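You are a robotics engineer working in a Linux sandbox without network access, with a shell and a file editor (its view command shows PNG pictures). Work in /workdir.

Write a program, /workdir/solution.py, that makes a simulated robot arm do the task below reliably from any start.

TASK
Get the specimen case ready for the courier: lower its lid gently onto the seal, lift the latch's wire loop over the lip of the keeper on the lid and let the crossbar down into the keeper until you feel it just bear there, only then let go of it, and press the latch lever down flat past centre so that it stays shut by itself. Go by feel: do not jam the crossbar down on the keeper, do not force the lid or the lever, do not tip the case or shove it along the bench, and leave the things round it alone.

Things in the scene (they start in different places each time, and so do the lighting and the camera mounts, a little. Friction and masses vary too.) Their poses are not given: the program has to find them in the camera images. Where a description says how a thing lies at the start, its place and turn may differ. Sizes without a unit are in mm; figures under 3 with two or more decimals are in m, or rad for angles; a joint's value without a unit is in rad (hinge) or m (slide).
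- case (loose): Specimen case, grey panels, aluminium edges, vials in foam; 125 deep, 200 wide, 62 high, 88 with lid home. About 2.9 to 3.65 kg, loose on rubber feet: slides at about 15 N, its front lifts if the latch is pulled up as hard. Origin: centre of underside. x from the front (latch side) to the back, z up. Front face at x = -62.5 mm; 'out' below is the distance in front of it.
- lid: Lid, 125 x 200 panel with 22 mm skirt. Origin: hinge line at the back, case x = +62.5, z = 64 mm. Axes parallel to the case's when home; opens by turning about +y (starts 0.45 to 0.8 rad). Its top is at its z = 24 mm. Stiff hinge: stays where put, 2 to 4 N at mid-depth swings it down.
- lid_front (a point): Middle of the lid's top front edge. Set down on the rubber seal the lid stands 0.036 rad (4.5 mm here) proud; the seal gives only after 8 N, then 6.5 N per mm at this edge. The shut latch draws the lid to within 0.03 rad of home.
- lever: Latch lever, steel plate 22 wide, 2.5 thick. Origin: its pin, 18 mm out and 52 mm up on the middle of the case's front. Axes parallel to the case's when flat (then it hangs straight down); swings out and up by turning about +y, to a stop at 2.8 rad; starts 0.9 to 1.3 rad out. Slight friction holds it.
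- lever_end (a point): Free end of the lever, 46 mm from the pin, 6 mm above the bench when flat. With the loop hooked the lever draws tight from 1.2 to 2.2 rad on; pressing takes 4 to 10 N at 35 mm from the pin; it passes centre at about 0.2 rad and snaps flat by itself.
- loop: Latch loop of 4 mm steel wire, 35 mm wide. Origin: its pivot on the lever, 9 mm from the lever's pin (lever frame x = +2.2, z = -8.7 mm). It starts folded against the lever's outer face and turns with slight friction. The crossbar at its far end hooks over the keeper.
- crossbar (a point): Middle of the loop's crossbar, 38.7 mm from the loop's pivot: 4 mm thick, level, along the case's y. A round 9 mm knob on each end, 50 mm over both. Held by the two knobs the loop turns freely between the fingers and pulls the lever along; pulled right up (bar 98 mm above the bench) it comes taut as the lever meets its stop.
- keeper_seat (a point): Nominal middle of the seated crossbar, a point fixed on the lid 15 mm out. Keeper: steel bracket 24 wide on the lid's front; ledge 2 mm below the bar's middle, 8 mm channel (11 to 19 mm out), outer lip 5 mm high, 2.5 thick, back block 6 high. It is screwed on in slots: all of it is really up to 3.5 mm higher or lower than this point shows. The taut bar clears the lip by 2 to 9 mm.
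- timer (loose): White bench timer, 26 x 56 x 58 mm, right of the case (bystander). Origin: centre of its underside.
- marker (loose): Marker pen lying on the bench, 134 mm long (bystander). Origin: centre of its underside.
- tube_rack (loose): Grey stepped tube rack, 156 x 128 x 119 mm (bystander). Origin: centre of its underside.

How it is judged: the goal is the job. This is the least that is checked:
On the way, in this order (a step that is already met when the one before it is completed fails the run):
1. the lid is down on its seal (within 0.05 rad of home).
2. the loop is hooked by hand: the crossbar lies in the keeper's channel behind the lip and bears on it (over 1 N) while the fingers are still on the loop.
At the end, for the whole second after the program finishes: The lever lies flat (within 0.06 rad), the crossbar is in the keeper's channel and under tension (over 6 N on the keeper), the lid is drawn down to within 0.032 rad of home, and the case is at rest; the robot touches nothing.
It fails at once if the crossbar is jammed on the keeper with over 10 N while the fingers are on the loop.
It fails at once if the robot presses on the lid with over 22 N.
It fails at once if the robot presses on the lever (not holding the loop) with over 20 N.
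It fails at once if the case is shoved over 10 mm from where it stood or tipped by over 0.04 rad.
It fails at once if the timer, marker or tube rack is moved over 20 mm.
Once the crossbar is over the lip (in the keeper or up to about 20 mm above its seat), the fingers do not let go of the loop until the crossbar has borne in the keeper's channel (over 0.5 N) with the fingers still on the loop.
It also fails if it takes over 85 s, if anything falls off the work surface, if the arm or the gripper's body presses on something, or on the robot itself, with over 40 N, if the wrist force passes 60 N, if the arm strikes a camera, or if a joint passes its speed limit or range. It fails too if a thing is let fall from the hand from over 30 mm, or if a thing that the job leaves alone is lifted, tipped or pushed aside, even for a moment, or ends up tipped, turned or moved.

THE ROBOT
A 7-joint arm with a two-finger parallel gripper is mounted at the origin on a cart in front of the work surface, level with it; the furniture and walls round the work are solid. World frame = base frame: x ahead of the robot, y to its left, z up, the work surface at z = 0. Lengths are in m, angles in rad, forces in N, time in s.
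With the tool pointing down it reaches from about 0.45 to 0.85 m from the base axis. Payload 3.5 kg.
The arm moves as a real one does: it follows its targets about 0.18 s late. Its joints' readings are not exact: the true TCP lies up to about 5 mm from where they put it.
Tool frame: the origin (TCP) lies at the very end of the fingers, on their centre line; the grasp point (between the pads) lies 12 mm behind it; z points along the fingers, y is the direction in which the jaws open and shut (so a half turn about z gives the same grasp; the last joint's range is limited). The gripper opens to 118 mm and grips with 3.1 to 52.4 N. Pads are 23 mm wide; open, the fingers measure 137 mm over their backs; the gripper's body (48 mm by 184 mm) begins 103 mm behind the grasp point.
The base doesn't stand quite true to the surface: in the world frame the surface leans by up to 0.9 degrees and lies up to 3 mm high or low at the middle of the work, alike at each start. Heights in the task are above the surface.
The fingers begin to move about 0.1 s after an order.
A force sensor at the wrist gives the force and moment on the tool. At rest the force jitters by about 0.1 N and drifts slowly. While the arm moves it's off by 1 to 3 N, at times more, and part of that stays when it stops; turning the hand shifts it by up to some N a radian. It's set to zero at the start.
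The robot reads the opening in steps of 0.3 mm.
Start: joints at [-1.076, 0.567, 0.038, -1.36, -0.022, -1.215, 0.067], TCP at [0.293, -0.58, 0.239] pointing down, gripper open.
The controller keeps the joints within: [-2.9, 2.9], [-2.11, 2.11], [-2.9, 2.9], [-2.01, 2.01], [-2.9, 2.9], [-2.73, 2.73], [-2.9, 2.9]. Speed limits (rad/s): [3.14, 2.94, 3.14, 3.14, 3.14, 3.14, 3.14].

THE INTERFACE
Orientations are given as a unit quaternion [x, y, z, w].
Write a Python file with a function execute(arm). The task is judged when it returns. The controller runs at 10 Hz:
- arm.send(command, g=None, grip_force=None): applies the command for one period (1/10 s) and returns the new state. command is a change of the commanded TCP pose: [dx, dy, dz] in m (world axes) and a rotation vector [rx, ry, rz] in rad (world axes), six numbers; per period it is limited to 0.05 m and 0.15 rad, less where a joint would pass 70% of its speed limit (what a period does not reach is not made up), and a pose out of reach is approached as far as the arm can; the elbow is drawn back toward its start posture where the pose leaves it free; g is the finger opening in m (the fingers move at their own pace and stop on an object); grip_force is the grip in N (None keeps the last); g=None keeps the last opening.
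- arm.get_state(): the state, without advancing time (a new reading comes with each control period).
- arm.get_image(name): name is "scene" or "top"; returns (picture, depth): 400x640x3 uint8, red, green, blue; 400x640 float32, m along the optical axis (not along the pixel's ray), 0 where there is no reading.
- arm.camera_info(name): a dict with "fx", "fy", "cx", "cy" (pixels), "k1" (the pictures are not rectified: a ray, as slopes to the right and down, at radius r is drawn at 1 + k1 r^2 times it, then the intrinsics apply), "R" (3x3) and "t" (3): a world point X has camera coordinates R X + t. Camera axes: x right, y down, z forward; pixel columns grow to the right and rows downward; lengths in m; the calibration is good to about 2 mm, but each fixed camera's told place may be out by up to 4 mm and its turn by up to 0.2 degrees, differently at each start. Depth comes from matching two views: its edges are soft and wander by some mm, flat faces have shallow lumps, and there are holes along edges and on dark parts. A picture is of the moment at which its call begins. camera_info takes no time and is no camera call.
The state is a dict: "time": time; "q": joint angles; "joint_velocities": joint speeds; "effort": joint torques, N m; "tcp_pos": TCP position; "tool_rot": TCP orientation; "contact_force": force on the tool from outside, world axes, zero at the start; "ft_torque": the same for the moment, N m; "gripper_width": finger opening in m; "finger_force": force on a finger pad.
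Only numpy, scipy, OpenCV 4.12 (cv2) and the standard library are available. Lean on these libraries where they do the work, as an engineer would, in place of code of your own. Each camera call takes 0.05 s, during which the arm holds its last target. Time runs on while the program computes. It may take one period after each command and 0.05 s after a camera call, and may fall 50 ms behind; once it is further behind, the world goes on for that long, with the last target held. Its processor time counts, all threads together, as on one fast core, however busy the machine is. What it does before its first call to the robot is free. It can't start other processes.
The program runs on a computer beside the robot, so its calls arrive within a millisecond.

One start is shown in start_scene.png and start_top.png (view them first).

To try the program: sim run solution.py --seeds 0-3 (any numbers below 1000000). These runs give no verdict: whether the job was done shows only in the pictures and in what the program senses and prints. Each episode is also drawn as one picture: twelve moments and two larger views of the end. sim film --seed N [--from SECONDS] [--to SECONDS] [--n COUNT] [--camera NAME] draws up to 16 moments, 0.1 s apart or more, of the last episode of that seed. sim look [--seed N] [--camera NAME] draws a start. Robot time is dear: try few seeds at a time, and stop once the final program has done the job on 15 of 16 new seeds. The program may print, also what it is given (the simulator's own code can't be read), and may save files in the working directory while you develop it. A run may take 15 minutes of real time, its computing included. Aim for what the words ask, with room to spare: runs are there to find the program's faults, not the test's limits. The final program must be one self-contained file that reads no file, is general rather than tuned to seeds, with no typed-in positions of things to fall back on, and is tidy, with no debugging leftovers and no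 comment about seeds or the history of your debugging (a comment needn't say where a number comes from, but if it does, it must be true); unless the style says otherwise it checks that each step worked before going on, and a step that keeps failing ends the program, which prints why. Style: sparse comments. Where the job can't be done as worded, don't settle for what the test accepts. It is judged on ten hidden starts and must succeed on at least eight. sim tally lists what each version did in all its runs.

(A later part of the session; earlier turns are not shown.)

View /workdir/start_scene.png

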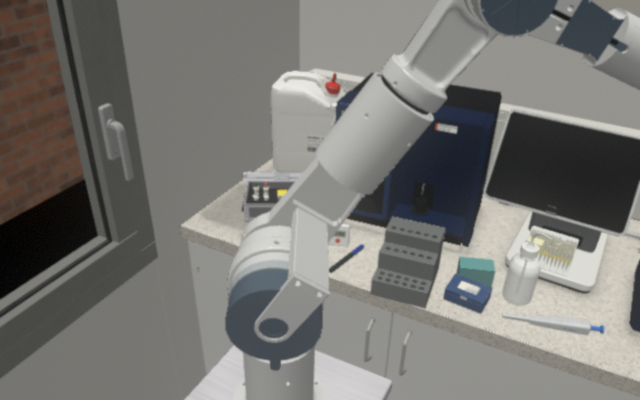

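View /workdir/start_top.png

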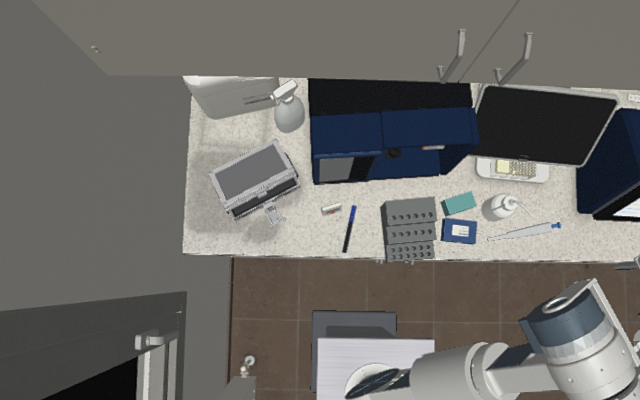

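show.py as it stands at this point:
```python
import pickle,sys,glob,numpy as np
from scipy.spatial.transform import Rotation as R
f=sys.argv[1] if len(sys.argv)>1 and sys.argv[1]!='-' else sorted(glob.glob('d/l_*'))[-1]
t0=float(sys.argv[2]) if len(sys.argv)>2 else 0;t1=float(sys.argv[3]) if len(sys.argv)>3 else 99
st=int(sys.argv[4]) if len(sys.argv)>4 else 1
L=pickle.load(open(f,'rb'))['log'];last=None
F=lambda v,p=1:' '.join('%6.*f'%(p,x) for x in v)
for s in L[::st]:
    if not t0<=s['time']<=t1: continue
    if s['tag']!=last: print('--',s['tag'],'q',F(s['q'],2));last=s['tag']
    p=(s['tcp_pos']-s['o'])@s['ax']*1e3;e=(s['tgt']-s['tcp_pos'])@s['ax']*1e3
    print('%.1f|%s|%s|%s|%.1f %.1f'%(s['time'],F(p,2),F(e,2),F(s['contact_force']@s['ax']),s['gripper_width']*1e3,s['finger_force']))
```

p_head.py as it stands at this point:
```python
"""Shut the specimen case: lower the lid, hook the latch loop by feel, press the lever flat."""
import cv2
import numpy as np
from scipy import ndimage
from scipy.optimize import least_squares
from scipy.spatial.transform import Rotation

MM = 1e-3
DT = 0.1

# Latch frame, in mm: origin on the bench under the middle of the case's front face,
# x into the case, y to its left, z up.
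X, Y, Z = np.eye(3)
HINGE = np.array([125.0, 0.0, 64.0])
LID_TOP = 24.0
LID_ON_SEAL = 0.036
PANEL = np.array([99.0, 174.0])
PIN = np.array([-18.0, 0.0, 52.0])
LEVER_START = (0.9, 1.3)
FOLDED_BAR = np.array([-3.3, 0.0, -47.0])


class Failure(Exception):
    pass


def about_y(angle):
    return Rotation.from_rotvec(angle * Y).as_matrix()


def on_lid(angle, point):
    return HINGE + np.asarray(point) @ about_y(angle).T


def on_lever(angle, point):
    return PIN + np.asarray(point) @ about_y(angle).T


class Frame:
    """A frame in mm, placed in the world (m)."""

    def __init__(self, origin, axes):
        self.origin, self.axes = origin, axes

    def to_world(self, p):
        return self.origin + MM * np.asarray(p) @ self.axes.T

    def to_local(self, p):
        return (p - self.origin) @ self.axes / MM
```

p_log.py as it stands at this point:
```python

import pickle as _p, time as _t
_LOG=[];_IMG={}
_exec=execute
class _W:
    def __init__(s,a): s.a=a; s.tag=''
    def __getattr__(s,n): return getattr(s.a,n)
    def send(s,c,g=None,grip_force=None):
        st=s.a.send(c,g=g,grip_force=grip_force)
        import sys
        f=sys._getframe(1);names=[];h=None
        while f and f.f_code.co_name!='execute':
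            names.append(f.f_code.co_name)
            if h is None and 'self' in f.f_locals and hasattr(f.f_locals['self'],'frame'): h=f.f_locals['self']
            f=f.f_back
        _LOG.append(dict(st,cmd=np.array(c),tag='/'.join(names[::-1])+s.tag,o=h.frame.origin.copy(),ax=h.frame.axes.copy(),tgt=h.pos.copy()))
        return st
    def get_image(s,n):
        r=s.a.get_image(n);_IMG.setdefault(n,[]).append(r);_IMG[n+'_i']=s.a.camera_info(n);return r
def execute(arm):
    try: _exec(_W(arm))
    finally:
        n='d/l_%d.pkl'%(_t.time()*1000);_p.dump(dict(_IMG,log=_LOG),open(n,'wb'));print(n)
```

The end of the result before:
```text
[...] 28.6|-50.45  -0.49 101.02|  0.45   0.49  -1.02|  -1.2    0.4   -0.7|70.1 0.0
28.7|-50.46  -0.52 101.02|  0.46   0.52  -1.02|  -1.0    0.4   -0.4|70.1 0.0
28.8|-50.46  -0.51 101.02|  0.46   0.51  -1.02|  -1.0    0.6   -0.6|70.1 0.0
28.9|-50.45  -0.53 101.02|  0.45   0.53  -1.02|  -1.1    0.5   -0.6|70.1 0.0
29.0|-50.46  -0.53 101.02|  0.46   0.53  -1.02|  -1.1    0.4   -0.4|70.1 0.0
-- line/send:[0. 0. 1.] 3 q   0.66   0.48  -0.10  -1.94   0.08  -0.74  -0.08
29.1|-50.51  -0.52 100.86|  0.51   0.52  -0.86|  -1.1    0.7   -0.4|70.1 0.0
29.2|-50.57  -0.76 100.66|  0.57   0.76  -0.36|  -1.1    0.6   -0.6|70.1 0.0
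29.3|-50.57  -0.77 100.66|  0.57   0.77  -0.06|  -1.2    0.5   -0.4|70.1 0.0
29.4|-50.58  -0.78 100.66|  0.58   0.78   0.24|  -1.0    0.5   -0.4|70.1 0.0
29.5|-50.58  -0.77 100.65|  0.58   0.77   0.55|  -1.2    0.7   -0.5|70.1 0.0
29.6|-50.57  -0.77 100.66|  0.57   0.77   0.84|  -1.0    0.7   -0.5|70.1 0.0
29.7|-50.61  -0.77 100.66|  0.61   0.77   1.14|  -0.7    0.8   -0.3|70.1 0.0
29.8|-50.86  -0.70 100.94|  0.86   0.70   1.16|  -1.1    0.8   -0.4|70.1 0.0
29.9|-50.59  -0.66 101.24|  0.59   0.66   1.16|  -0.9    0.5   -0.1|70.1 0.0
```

```bash
cd /workdir; python3 show.py - 36.5 44; python3 - <<'E'
import pickle,glob,cv2,numpy as np
o=pickle.load(open(sorted(glob.glob('d/l_*'))[-1],'rb'))
s=o['scene'];print(len(s))
cv2.imwrite('a.png',np.vstack([np.hstack([s[k][0][...,::-1] for k in (0,2,4)]),np.hstack([s[7][0][...,::-1],s[-1][0][...,::-1],o['top'][-1][0][...,::-1]])]))
E
```

View /workdir/pics/film_7_3.png

View /workdir/a.png

```text
-- wait/send:bench q   0.92   0.71  -0.48  -2.00   0.59  -0.58  -0.57
36.5|-95.02  -0.24  14.93|  0.02   0.24  -0.93|  -1.4    0.7   -0.5|0.3 0.0
-- line/send:bench q   0.92   0.71  -0.48  -2.00   0.59  -0.58  -0.57
36.6|-95.01  -0.24  14.93|  0.01   0.24  -0.93|  -1.3    0.6   -0.2|0.3 0.0
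36.7|-95.14  -0.23  14.68|  0.14   0.23  -1.08|  -1.4    0.6   -0.4|0.3 0.0
36.8|-95.34  -0.13  14.14|  0.34   0.13  -0.94|  -1.9    1.0   -0.1|0.3 0.0
36.9|-95.08  -0.33  13.72|  0.08   0.33  -0.92|  -1.6    0.4   -0.2|0.3 0.0
37.0|-95.10  -0.31  13.36|  0.10   0.31  -0.96|  -1.2    0.5   -0.2|0.3 0.0
37.1|-95.09  -0.28  12.99|  0.09   0.28  -0.99|  -0.9    0.4   -0.1|0.3 0.0
37.2|-95.08  -0.28  12.60|  0.08   0.28  -1.00|  -1.1    0.7   -0.3|0.3 0.0
37.3|-95.09  -0.28  12.21|  0.09   0.28  -1.01|  -1.0    0.5   -0.0|0.3 0.0
37.4|-95.09  -0.28  11.81|  0.09   0.28  -1.01|  -1.1    0.1    0.1|0.3 0.0
37.5|-95.07  -0.27  11.42|  0.07   0.27  -1.02|  -0.9    0.5   -0.1|0.3 0.0
37.6|-95.08  -0.26  11.02|  0.08   0.26  -1.02|  -1.1    0.3   -0.2|0.3 0.0
37.7|-95.07  -0.27  10.62|  0.07   0.27  -1.02|  -1.1    0.3   -0.2|0.3 0.0
37.8|-95.07  -0.27  10.23|  0.07   0.27  -1.03|  -1.2    0.3   -0.3|0.3 0.0
37.9|-95.07  -0.27   9.83|  0.07   0.27  -1.03|  -1.0    0.7   -0.3|0.3 0.0
38.0|-95.06  -0.27   9.42|  0.06   0.27  -1.02|  -1.4    0.6   -0.2|0.3 0.0
38.1|-95.05  -0.28   9.03|  0.05   0.28  -1.03|  -1.3    0.6   -0.2|0.3 0.0
38.2|-95.04  -0.27   8.63|  0.04   0.27  -1.03|  -1.5    0.3   -0.2|0.3 0.0
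38.3|-95.04  -0.27   8.23|  0.04   0.27  -1.03|  -1.4    0.4   -0.3|0.3 0.0
38.4|-95.04  -0.26   7.83|  0.04   0.26  -1.03|  -1.5    0.4   -0.4|0.3 0.0
38.5|-95.03  -0.27   7.43|  0.03   0.27  -1.03|  -1.5    0.1   -0.1|0.3 0.0
38.6|-95.02  -0.26   7.04|  0.02   0.26  -1.04|  -1.5    0.2   -0.0|0.3 0.0
38.7|-95.02  -0.25   6.64|  0.02   0.25  -1.04|  -1.0    0.3   -0.3|0.3 0.0
38.8|-95.02  -0.25   6.23|  0.02   0.25  -1.03|  -1.4    0.4   -0.2|0.3 0.0
38.9|-95.02  -0.26   5.83|  0.02   0.26  -1.03|  -1.7    0.6   -0.3|0.3 0.0
39.0|-95.01  -0.25   5.44|  0.01   0.25  -1.04|  -1.1    0.6    0.0|0.3 0.0
39.1|-95.01  -0.23   5.03|  0.01   0.23  -1.03|  -0.9    0.5    0.2|0.3 0.0
39.2|-94.99  -0.23   4.64| -0.01   0.23  -1.04|  -1.1    0.7   -0.0|0.3 0.0
39.3|-94.98  -0.21   4.25| -0.02   0.21  -1.05|  -1.1    0.5    0.0|0.3 0.0
39.4|-94.98  -0.20   3.84| -0.02   0.20  -1.04|  -1.1    0.3    0.1|0.3 0.0
39.5|-94.98  -0.19   3.43| -0.02   0.19  -1.03|  -1.2    0.9    0.1|0.3 0.0
39.6|-94.97  -0.19   3.05| -0.03   0.19  -1.05|  -1.0    0.5    0.3|0.3 0.0
39.7|-94.97  -0.17   2.64| -0.03   0.17  -1.04|  -1.3    0.8    0.3|0.3 0.0
39.8|-94.96  -0.16   2.24| -0.04   0.16  -1.04|  -1.4    0.6    0.0|0.3 0.0
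39.9|-94.97  -0.15   1.84| -0.03   0.15  -1.04|  -1.1    0.7    0.4|0.3 0.0
40.0|-95.68  -0.12   1.29|  0.68   0.12  -0.89|  -1.6    0.5    0.3|0.3 0.0
40.1|-95.64  -0.13   0.90|  0.64   0.13  -0.90|  -1.5    0.3   -0.3|0.3 0.0
40.2|-95.65  -0.12   0.60|  0.65   0.12  -1.00|  -1.8    2.3    9.3|0.3 4.8
-- wait/send:bench q   0.92   0.74  -0.48  -2.00   0.65  -0.56  -0.62
40.3|-95.64  -0.11   0.58|  0.64   0.11  -1.38|  -3.3    3.2   14.0|0.3 7.1
40.4|-95.64  -0.12   0.57|  0.64   0.12  -1.37|  -4.1    3.8   16.2|0.3 8.2
40.5|-95.64  -0.13   0.57|  0.64   0.13  -1.37|  -4.3    3.8   16.9|0.3 8.5
40.6|-95.64  -0.13   0.57|  0.64   0.13  -1.37|  -4.6    3.9   17.0|0.3 8.6
40.7|-95.63  -0.13   0.57|  0.63   0.13  -1.37|  -4.5    3.8   16.9|0.3 8.6
40.8|-95.63  -0.12   0.57|  0.63   0.12  -1.37|  -4.5    3.9   17.0|0.3 8.6
40.9|-95.64  -0.12   0.57|  0.64   0.12  -1.37|  -4.7    3.9   17.1|0.3 8.6
41.0|-95.64  -0.12   0.57|  0.64   0.12  -1.37|  -4.6    4.0   17.2|0.3 8.6
-- line/send:bench q   0.92   0.74  -0.48  -2.00   0.65  -0.56  -0.62
41.1|-95.64  -0.12   0.57|  0.64   0.12  -1.37|  -4.5    3.9   17.0|0.3 8.6
41.2|-95.63  -0.11   0.57|  0.63   0.11  -1.07|  -4.5    3.9   17.0|0.3 8.6
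41.3|-95.63  -0.12   0.57|  0.63   0.12  -0.77|  -4.5    3.9   17.1|0.3 8.6
41.4|-95.64  -0.15   0.59|  0.64   0.15  -0.49|  -3.5    6.7   13.5|0.3 6.9
41.5|-95.64  -0.14   0.59|  0.64   0.14  -0.19|  -3.7    4.5   12.3|0.3 6.3
41.6|-95.64  -0.14   0.64|  0.64   0.14   0.06|  -2.4    4.2    4.4|0.3 2.3
41.7|-95.61  -0.59   0.77|  0.61   0.59   0.23|  -1.5    0.5   -0.4|0.3 0.0
41.8|-95.64  -1.18   0.97|  0.64   1.18   0.33|  -1.7    0.4   -0.1|0.3 0.0
41.9|-95.64  -1.16   1.05|  0.64   1.16   0.55|  -1.6    0.5    0.2|0.3 0.0
42.0|-95.68  -0.90   1.13|  0.68   0.90   0.77|  -0.9    0.6    0.1|0.3 0.0
-- wait/send:bench q   0.92   0.74  -0.49  -2.00   0.65  -0.56  -0.62
42.1|-96.51  -0.65   1.24|  1.51   0.65   0.96|  -1.1    0.2   -0.0|0.3 0.0
42.2|-96.89  -0.61   1.31|  1.89   0.61   0.89|  -1.4    0.4   -0.6|0.3 0.0
42.3|-97.04  -0.56   1.45|  2.04   0.56   0.75|  -1.2    0.4   -0.6|0.3 0.0
42.4|-96.84  -0.43   1.97|  1.84   0.43   0.23|  -1.2    0.6   -0.5|0.3 0.0
42.5|-96.70  -0.35   2.34|  1.70   0.35  -0.14|  -1.1    0.4   -0.2|0.3 0.0
-- line/send:bench q   0.92   0.74  -0.49  -2.00   0.64  -0.57  -0.62
42.6|-96.39  -0.23   2.72|  1.39   0.23  -0.52|  -1.4    1.0   -0.5|0.3 0.0
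42.7|-95.84  -0.32   5.63|  0.84   0.32   2.45|  -1.3    0.2   -0.5|0.3 0.0
42.8|-95.43  -0.47  10.97|  0.43   0.47   2.99|  -1.4    0.3   -0.8|0.3 0.0
42.9|-95.11  -0.35  16.92|  0.11   0.35   2.93|  -1.0    1.2   -0.1|0.3 0.0
43.0|-95.01  -0.23  22.78|  0.01   0.23   2.95|  -2.0    0.5   -0.8|0.3 0.0
43.1|-95.02  -0.19  28.58|  0.02   0.19   3.03|  -1.2    0.3   -0.2|0.3 0.0
43.2|-95.04  -0.21  34.40|  0.04   0.21   3.09|  -1.2    0.3    0.0|0.3 0.0
43.3|-95.05  -0.23  40.25|  0.05   0.23   3.13|  -1.6    0.5   -0.5|0.3 0.0
43.4|-95.07  -0.24  46.11|  0.07   0.24   3.15|  -1.7    0.4   -0.4|0.3 0.0
43.5|-95.07  -0.25  51.99|  0.07   0.25   3.15|  -0.8    1.1   -1.0|0.3 0.0
43.6|-95.07  -0.25  57.86|  0.07   0.25   3.16|  -1.2   -0.2   -0.4|0.3 0.0
43.7|-95.07  -0.26  63.75|  0.07   0.26   3.16|  -1.4    0.9    0.1|0.3 0.0
43.8|-95.06  -0.24  69.63|  0.06   0.24   3.16|  -1.7    0.6   -0.7|0.3 0.0
43.9|-95.07  -0.24  75.51|  0.07   0.24   3.16|  -1.5    0.5   -0.4|0.3 0.0
11
```

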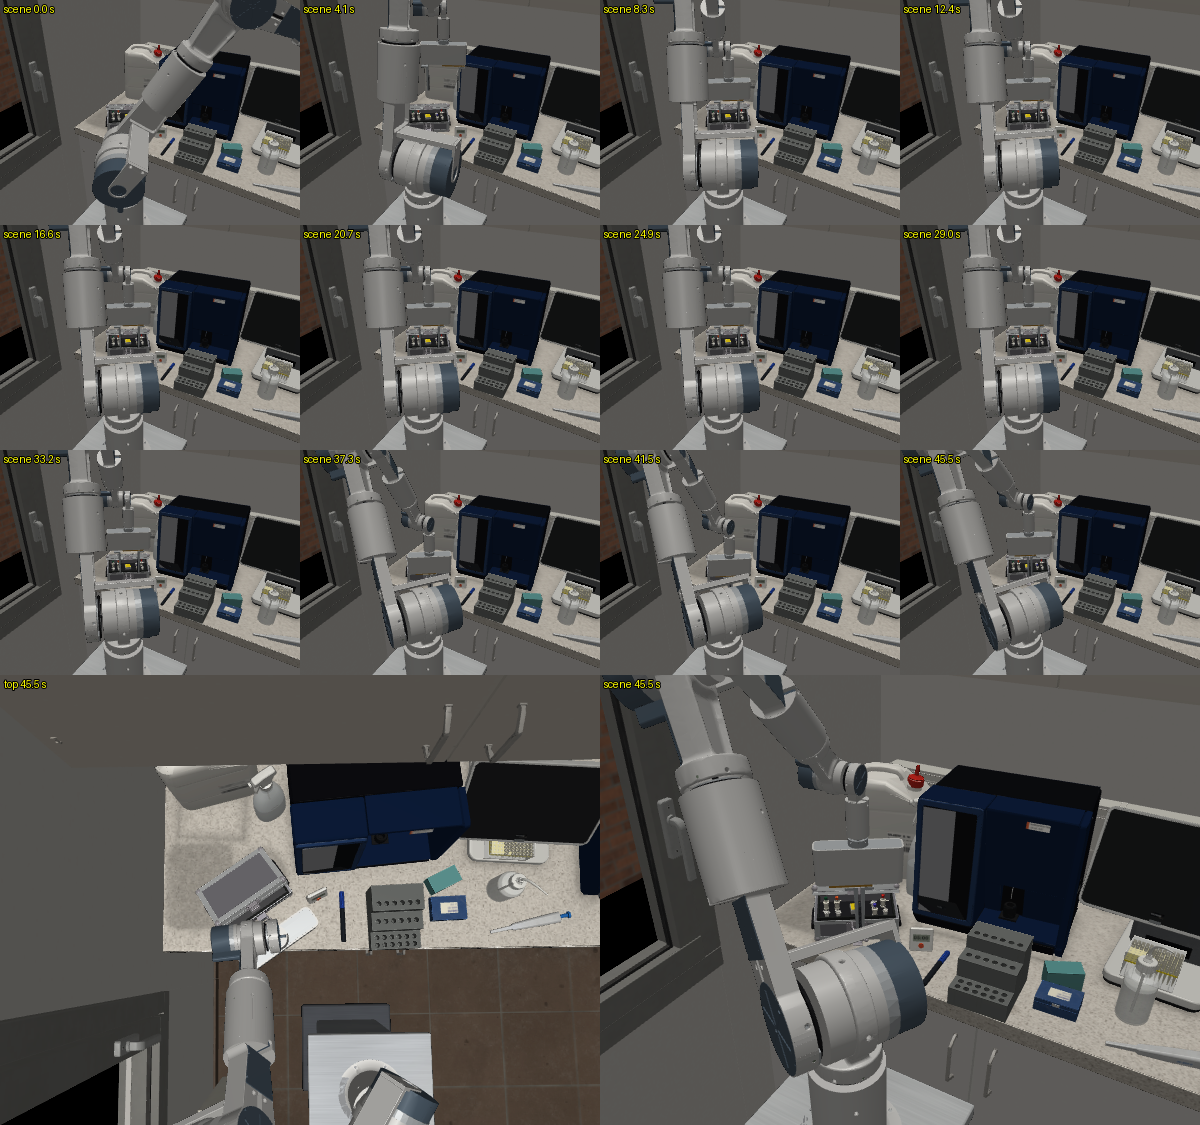

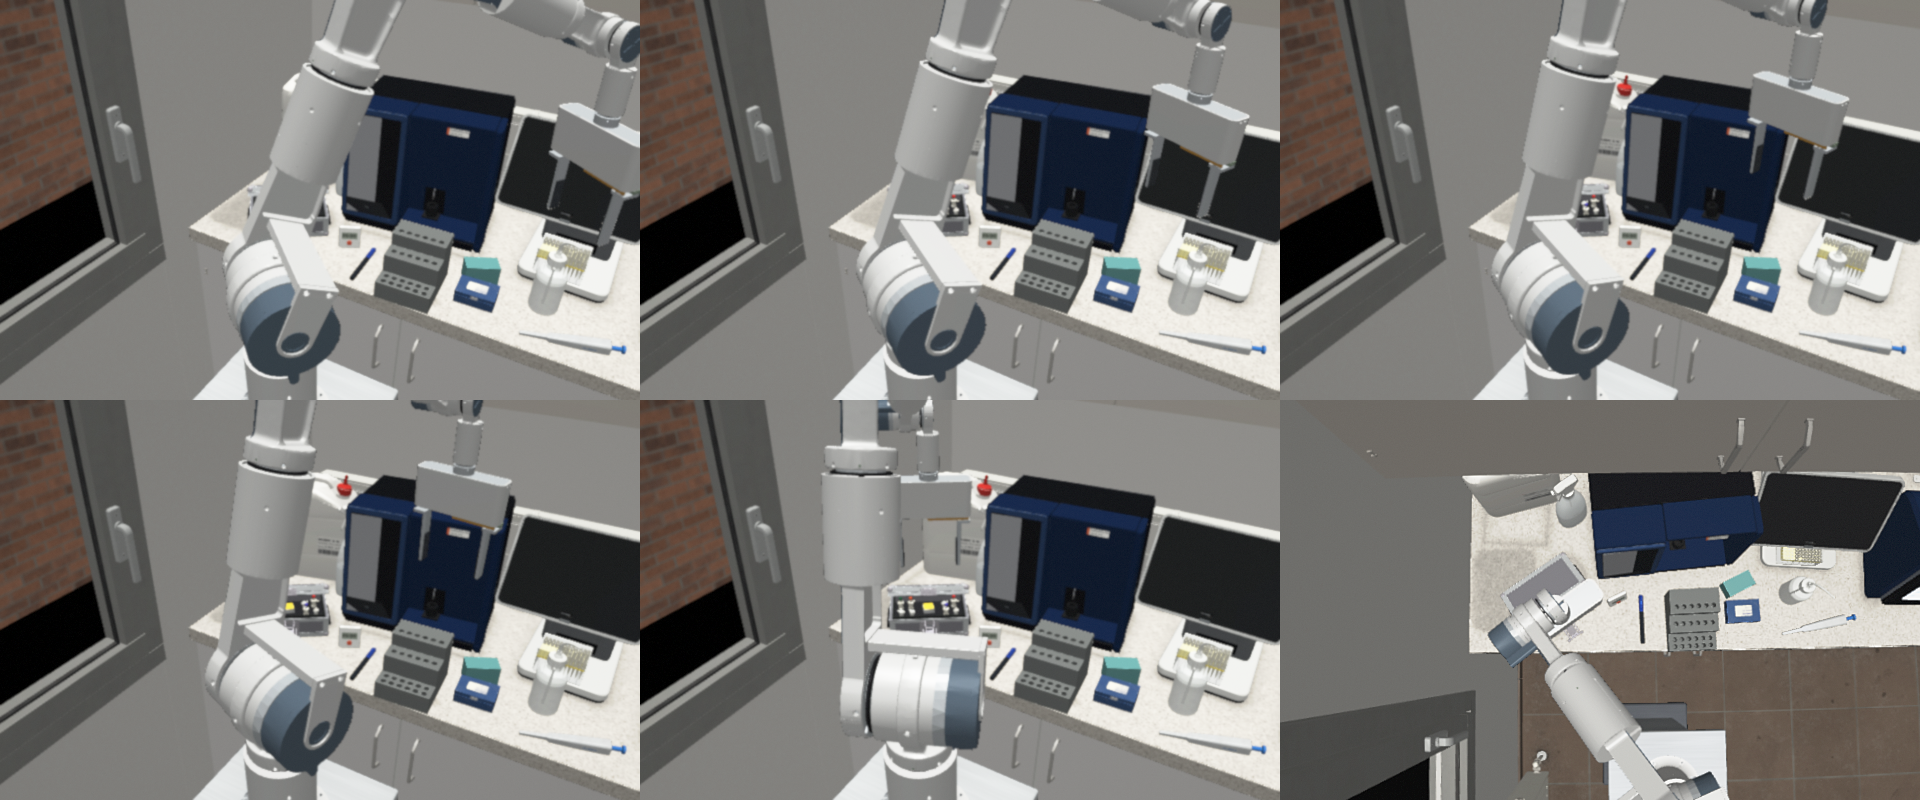

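```bash
cd /workdir; python3 - <<'E'
s=open('p_head.py').read()
s=s.replace('''FOLDED_BAR = np.array([-3.3, 0.0, -47.0])
''','''LOOP_PIVOT = np.array([2.2, 0.0, -8.7])
FOLDED_BAR = np.array([-3.3, 0.0, -47.0])
LOOP_LENGTH = 38.7
LEVER_STOP = 2.8
KNOB_SPAN = 50.0
BAR_AT_LIP = np.array([-22.8, 0.0, 87.8])
CHANNEL_X = -14.4
PAD_HALF = 11.5

# Leaning the hand over the case keeps the elbow off its limit.
LEAN = 0.12
# A light grip lets the knobs slip before the latch is overloaded.
GRIP = 6.0
''')
open('p_head.py','w').write(s)
E
cat > p_act.py <<'E'

def ease(count):
    s = np.arange(1, count + 1) / count
    return s * s * (3 - 2 * s)


class Hand:
    """Moves a point carried by the tool (self.point, in mm from the TCP) about in the latch frame."""

    def __init__(self, arm, frame):
        self.arm, self.frame = arm, frame
        self.state = arm.get_state()
        self.pos = self.state["tcp_pos"].copy()
        self.rot = Rotation.from_quat(self.state["tool_rot"])
        self.point = np.zeros(3)
        self.lean = 0.0
        self.goal = self.where()
        self.misses = [np.zeros(3)]
        self.forces = []

    def where(self):
        return self.frame.to_local(self.state["tcp_pos"]) + about_y(self.lean) @ self.point

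    def force(self, count=1):
        return np.mean(self.forces[-count:], 0)

    def width(self):
        return self.state["gripper_width"] / MM

    def attitude(self, lean):
        return Rotation.from_matrix(self.frame.axes @ about_y(lean) @ np.diag([1, -1, -1]))

    def carry(self, point):
        self.goal = self.goal + about_y(self.lean) @ (point - self.point)
        self.point = np.array(point, float)

    def shift_frame(self, shift):
        self.frame = Frame(self.frame.to_world(shift), self.frame.axes)
        self.goal = self.goal - shift

    def send(self, pos, rot, width=None, grip=None):
        command = np.r_[pos - self.pos, (rot * self.rot.inv()).as_rotvec()]
        self.state = self.arm.send(command, g=None if width is None else width * MM, grip_force=grip)
        self.misses.append(0.35 * pos + 0.65 * self.pos - self.state["tcp_pos"])
        self.forces.append(self.state["contact_force"] @ self.frame.axes)
        self.pos, self.rot = pos, rot

    def step(self, goal, lean=None, **fingers):
        self.goal = np.array(goal, float)
        self.lean = self.lean if lean is None else lean
        tcp = self.frame.to_world(self.goal - about_y(self.lean) @ self.point)
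        self.send(tcp + np.median(self.misses[-40:], 0), self.attitude(self.lean), **fingers)

    def wait(self, seconds, **fingers):
        for _ in range(round(seconds / DT)):
            self.step(self.goal, **fingers)

    def follow(self, points, speed, lean=None, limit=8.0, **fingers):
        """Run along a polyline from the present goal; stops if the force changes by over limit."""
        points = np.vstack([self.goal, points])
        run = np.r_[0, np.cumsum(np.linalg.norm(np.diff(points, axis=0), axis=1) + 1e-9)]
        leans = (self.lean, self.lean if lean is None else lean)
        rest = self.force(3)
        for s in ease(max(3, int(np.ceil(run[-1] / speed / DT)))):
            goal = [np.interp(s * run[-1], run, axis) for axis in points.T]
            self.step(goal, np.interp(s, (0, 1), leans), **fingers)
            if np.linalg.norm(self.force() - rest) > limit:
                self.step(self.where())
                raise Failure(f"unexpected force at {self.where().round()} mm")

    def feel(self, direction, speed, reach, force, rest=None):
        """Creep until the force against the motion is reached. Gives the place, or None."""
        rest = self.force(3) if rest is None else rest
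        for _ in range(int(reach / speed / DT)):
            self.step(self.goal + speed * DT * direction)
            if (rest - self.force()) @ direction > force:
                place = self.where()
                self.step(self.goal + ((place - self.goal) @ direction - 0.1) * direction)
                return place
        return None


def swing_over(hand, goal):
    """From the start round the base to the case, high and drawn in to clear the things on the bench."""
    ends = np.array([[np.hypot(*p[:2]), np.arctan2(p[1], p[0]), p[2]]
                     for p in (hand.pos, hand.frame.to_world(goal))])
    start = hand.rot
    turn = (hand.attitude(0) * start.inv()).as_rotvec()
    for s in ease(36):
        radius, bearing, z = ends[0] + s * (ends[1] - ends[0]) + np.sin(np.pi * s) * np.array([-0.09, 0, 0.08])
        hand.send(np.array([radius * np.cos(bearing), radius * np.sin(bearing), z]),
                  Rotation.from_rotvec(s * turn) * start, width=0, grip=20)
    hand.goal = np.array(goal, float)
    hand.misses = [np.zeros(3)]
    hand.wait(0.4)


def lower_lid(hand, angle):
    spot = np.array([-100.0, 0, LID_TOP])
    swing_over(hand, on_lid(angle + 0.15, spot) + [PAD_HALF, 0, 25])
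    hand.carry(-PAD_HALF * X)
    rest = hand.force(3)
    hand.follow(on_lid(angle + 0.15, spot), 40)
    hand.follow([on_lid(a, spot) for a in np.linspace(angle + 0.15, LID_ON_SEAL + 0.1, 15)], 25)
    place = hand.feel(-Z, 4, 22, 6.0, rest)
    if place is None:
        raise Failure("the lid did not meet its seal")
    error = place[2] - on_lid(LID_ON_SEAL, spot)[2]
    print("lid", error)
    hand.shift_frame(error * Z)
    hand.follow(hand.goal + 12 * Z, 25, limit=20)


def touch_front(hand):
    """Find the lid's top front edge with the sides of the fingers, either side of the keeper."""
    edge = on_lid(LID_ON_SEAL, [-125, 0, LID_TOP])
    hand.carry([-0.0 + PAD_HALF, 0, 15])
    hand.follow([[-16, 0, hand.goal[2]], edge - 15 * X], 40, lean=LEAN, width=80)
    hand.wait(0.2)
    place = hand.feel(X, 4, 28, 2.0)
    if place is None:
        raise Failure("the front of the case was not felt")
    print("front", place[0] - edge[0])
    hand.shift_frame((place[0] - edge[0]) * X)


def grasp_loop(hand, lever):
    bar = on_lever(lever, FOLDED_BAR)
    hand.carry([3.0, 0, 12.0])
    hand.follow([[bar[0], 0, bar[2] + 25], bar], 40, limit=12)
    hand.wait(0.4)
    rest = hand.force(3)
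    for width in np.arange(74, 40, -3.0):
        hand.step(hand.goal, width=width, grip=3.1)
        side = (hand.force() - rest)[1]
        if abs(side) > 1.2:
            break
    for _ in range(30):
        side = (hand.force() - rest)[1]
        spare = (hand.width() - KNOB_SPAN) / 2
        if spare < 0.3 and abs(side) < 0.8:
            break
        if abs(side) > 0.8:
            hand.step(hand.goal + np.sign(side) * np.clip(0.3 * spare, 0.15, 1.0) * Y, width=40)
        else:
            hand.step(hand.goal, width=40)
    hand.wait(0.4, width=40, grip=GRIP)
    print("grasp", hand.where(), hand.width())
    if abs(hand.width() - KNOB_SPAN) > 2.5:
        raise Failure("the fingers missed the knobs")
    hand.shift_frame(hand.where()[1] * Y)
    return rest


def taut_height(x):
    pivot = on_lever(LEVER_STOP, LOOP_PIVOT)
    return pivot[2] + np.sqrt(LOOP_LENGTH ** 2 - (x - pivot[0]) ** 2)


def raise_loop(hand, lever, rest):
    """Unfold the loop, bring loop and lever round together, and pull up until taut."""
    pivot = on_lever(lever, LOOP_PIVOT)
    loop = on_lever(lever, FOLDED_BAR) - pivot
    path = [pivot + about_y(a) @ loop for a in np.linspace(0.1, 1.1, 11)]
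    arm = path[-1] - PIN
    left = 2.8 - np.arctan2(-arm[0], -arm[2])
    path += [PIN + about_y(a) @ arm for a in np.linspace(0, left, 8)[1:]]
    hand.follow(path, 22, limit=12)
    place = hand.feel(Z, 4, 16, 5.5, rest)
    if place is None:
        raise Failure("the loop did not come taut")
    print("taut", place, taut_height(place[0]) - place[2])
    hand.carry(hand.point + (taut_height(place[0]) - place[2]) * Z @ about_y(hand.lean))


def touch_lip(hand):
    hand.follow([-31, 0, BAR_AT_LIP[2]], 8, limit=12)
    hand.wait(0.3)
    place = hand.feel(X, 3, 15, 2.5)
    if place is None:
        raise Failure("the keeper's lip was not felt")
    print("lip", place)
    hand.carry(hand.point + (BAR_AT_LIP[0] - place[0]) * X @ about_y(hand.lean))


def hook(hand, rest):
    hand.follow([BAR_AT_LIP - 4 * X, [-26, 0, 94]], 8, limit=12)
    place = hand.feel(Z, 3, 8, 5.5, rest)
    print("taut2", place)
    hand.follow([[x, 0, taut_height(x) - 0.5] for x in np.linspace(-24, CHANNEL_X, 5)], 6, limit=12)
    hand.wait(0.3)
    place = hand.feel(-Z, 2.5, 18, 3.5, rest)
    if place is None:
        raise Failure("the crossbar did not come to bear")
    print("seat", place)
    hand.wait(0.4)
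    hand.wait(0.4, width=72)
    hand.carry(PAD_HALF * X)
    hand.follow(hand.goal + 30 * Z, 40)


def press_lever(hand):
    spot = np.array([-1.25, 0, -39.0])
    hand.follow([-50, 0, hand.goal[2]], 50, width=0, grip=20)
    hand.follow([-52, 0, 85], 40)
    hand.follow([on_lever(a, spot) for a in np.linspace(2.0, 0.9, 12)], 20, lean=0.05, limit=14)
    hand.follow([on_lever(a, spot) for a in np.linspace(0.85, 0.08, 12)], 12, lean=-0.05, limit=14)
    hand.wait(0.3)
    hand.follow([hand.goal - 15 * X, [-50, 0, 60], [-30, 0, 200]], 80, lean=0, limit=14)


def execute(arm):
    try:
        frame, lid, lever = locate(arm)
        print(frame.origin, lid, lever)
        lever = np.clip(lever + 0.08, *LEVER_START)
        hand = Hand(arm, frame)
        lower_lid(hand, lid)
        touch_front(hand)
        rest = grasp_loop(hand, lever)
        raise_loop(hand, lever, rest)
        touch_lip(hand)
        hook(hand, rest)
        press_lever(hand)
    except Failure as failure:
        print("Stopped:", failure)
E
cat > mk.sh <<'E'
cat p_head.py p_vis.py p_act.py > solution.py; cat solution.py p_log.py > dev.py
E
cat > show.py <<'E'
import pickle,sys,glob,numpy as np
a=sys.argv[1] if len(sys.argv)>1 else '-1'
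f=a if a.startswith('d/') else sorted(glob.glob('d/l_*'))[int(a)]
t0=float(sys.argv[2]) if len(sys.argv)>2 else 0;t1=float(sys.argv[3]) if len(sys.argv)>3 else 99
st=int(sys.argv[4]) if len(sys.argv)>4 else 1
L=pickle.load(open(f,'rb'))['log'];last=None
F=lambda v,p=1:' '.join('%.*f'%(p,x) for x in v)
for s in L[::st]:
    if not t0<=s['time']<=t1: continue
    if s['tag']!=last: print('--',s['tag'],'q',F(s['q'],2));last=s['tag']
    p=(s['tcp_pos']-s['o'])@s['ax']*1e3+s['pt']
    print('%.1f|%s|e %s|F %s|%.1f %.1f'%(s['time'],F(p),F(s['goal']-p),F(s['contact_force']@s['ax']),s['gripper_width']*1e3,s['finger_force']))
E
sed -i 's/tgt=h.pos.copy()/goal=h.goal.copy(),pt=about_y(h.lean)@h.point/' p_log.py
cat > plot.py <<'E'
import pickle,sys,glob,numpy as np,cv2
fs=sorted(glob.glob('d/l_*'))[-int(sys.argv[1]):];t0=float(sys.argv[2]) if len(sys.argv)>2 else 0;t1=float(sys.argv[3]) if len(sys.argv)>3 else 85
ims=[]
for f in fs:
    L=pickle.load(open(f,'rb'))['log'];im=np.full((300,1800,3),255,'uint8')
    t=np.array([s['time'] for s in L]);px=((t-t0)/(t1-t0)*1800)
    F=np.array([s['contact_force']@s['ax'] for s in L]);F-=F[38:41].mean(0)
    for v in range(-10,16,5): cv2.line(im,(0,170-v*10),(1800,170-v*10),(200,200,200));cv2.putText(im,str(v),(0,170-v*10),0,.4,(0,0,0))
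    for k in range(0,86,5): cv2.putText(im,str(k),(int((k-t0)/(t1-t0)*1800),295),0,.4,(0,0,0))
    last=None;n=0
    for s,x in zip(L,px):
        g='/'.join(s['tag'].split('/')[:-2])
        if g!=last: cv2.line(im,(int(x),0),(int(x),300),(220,220,220));cv2.putText(im,g[:7]+'.'+g.split('/')[-1][:3],(int(x),10+n%3*11),0,.35,(0,0,0));last=g;n+=1
    for k,c in enumerate(((0,0,255),(0,160,0),(255,0,0))): cv2.polylines(im,[np.c_[px,170-10*F[:,k]].astype('int32')],False,c)
    cv2.line(im,(0,299),(1800,299),(0,0,0));ims.append(im)
cv2.imwrite('a.png',np.vstack(ims))
E
sh mk.sh; sim run dev.py --seeds 3; python3 plot.py 1 0 70
```

View /workdir/a.png

```text
seed 3: stopped at 3.28 s: the arm or the gripper's body pressed on something with over 40 N (gripper body/arm wrist3 on analyser_navy_c10) (3.28 s, 0.13 s of it while the program computed)
  peaks (forces smoothed over 0.04 s; joint_speed as a share of its limit): {'wrist_N': 66.6, 'joint_speed': 0.18}
  printed:
    [0.45962955 0.27331617 0.00497802] 0.4969080691894948 0.9171963372476156
    d/l_1799214679536.pkl
seed 3 drawn, picture: /workdir/pics/film_8_3.png
1 run
/workdir/plot.py:7: RuntimeWarning: Mean of empty slice.
  F=np.array([s['contact_force']@s['ax'] for s in L]);F-=F[38:41].mean(0)
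numpy/_core/_methods.py:136: RuntimeWarning: invalid value encountered in divide
  ret = um.true_divide(
/workdir/plot.py:14: RuntimeWarning: invalid value encountered in cast
  for k,c in enumerate(((0,0,255),(0,160,0),(255,0,0))): cv2.polylines(im,[np.c_[px,170-10*F[:,k]].astype('int32')],False,c)
```

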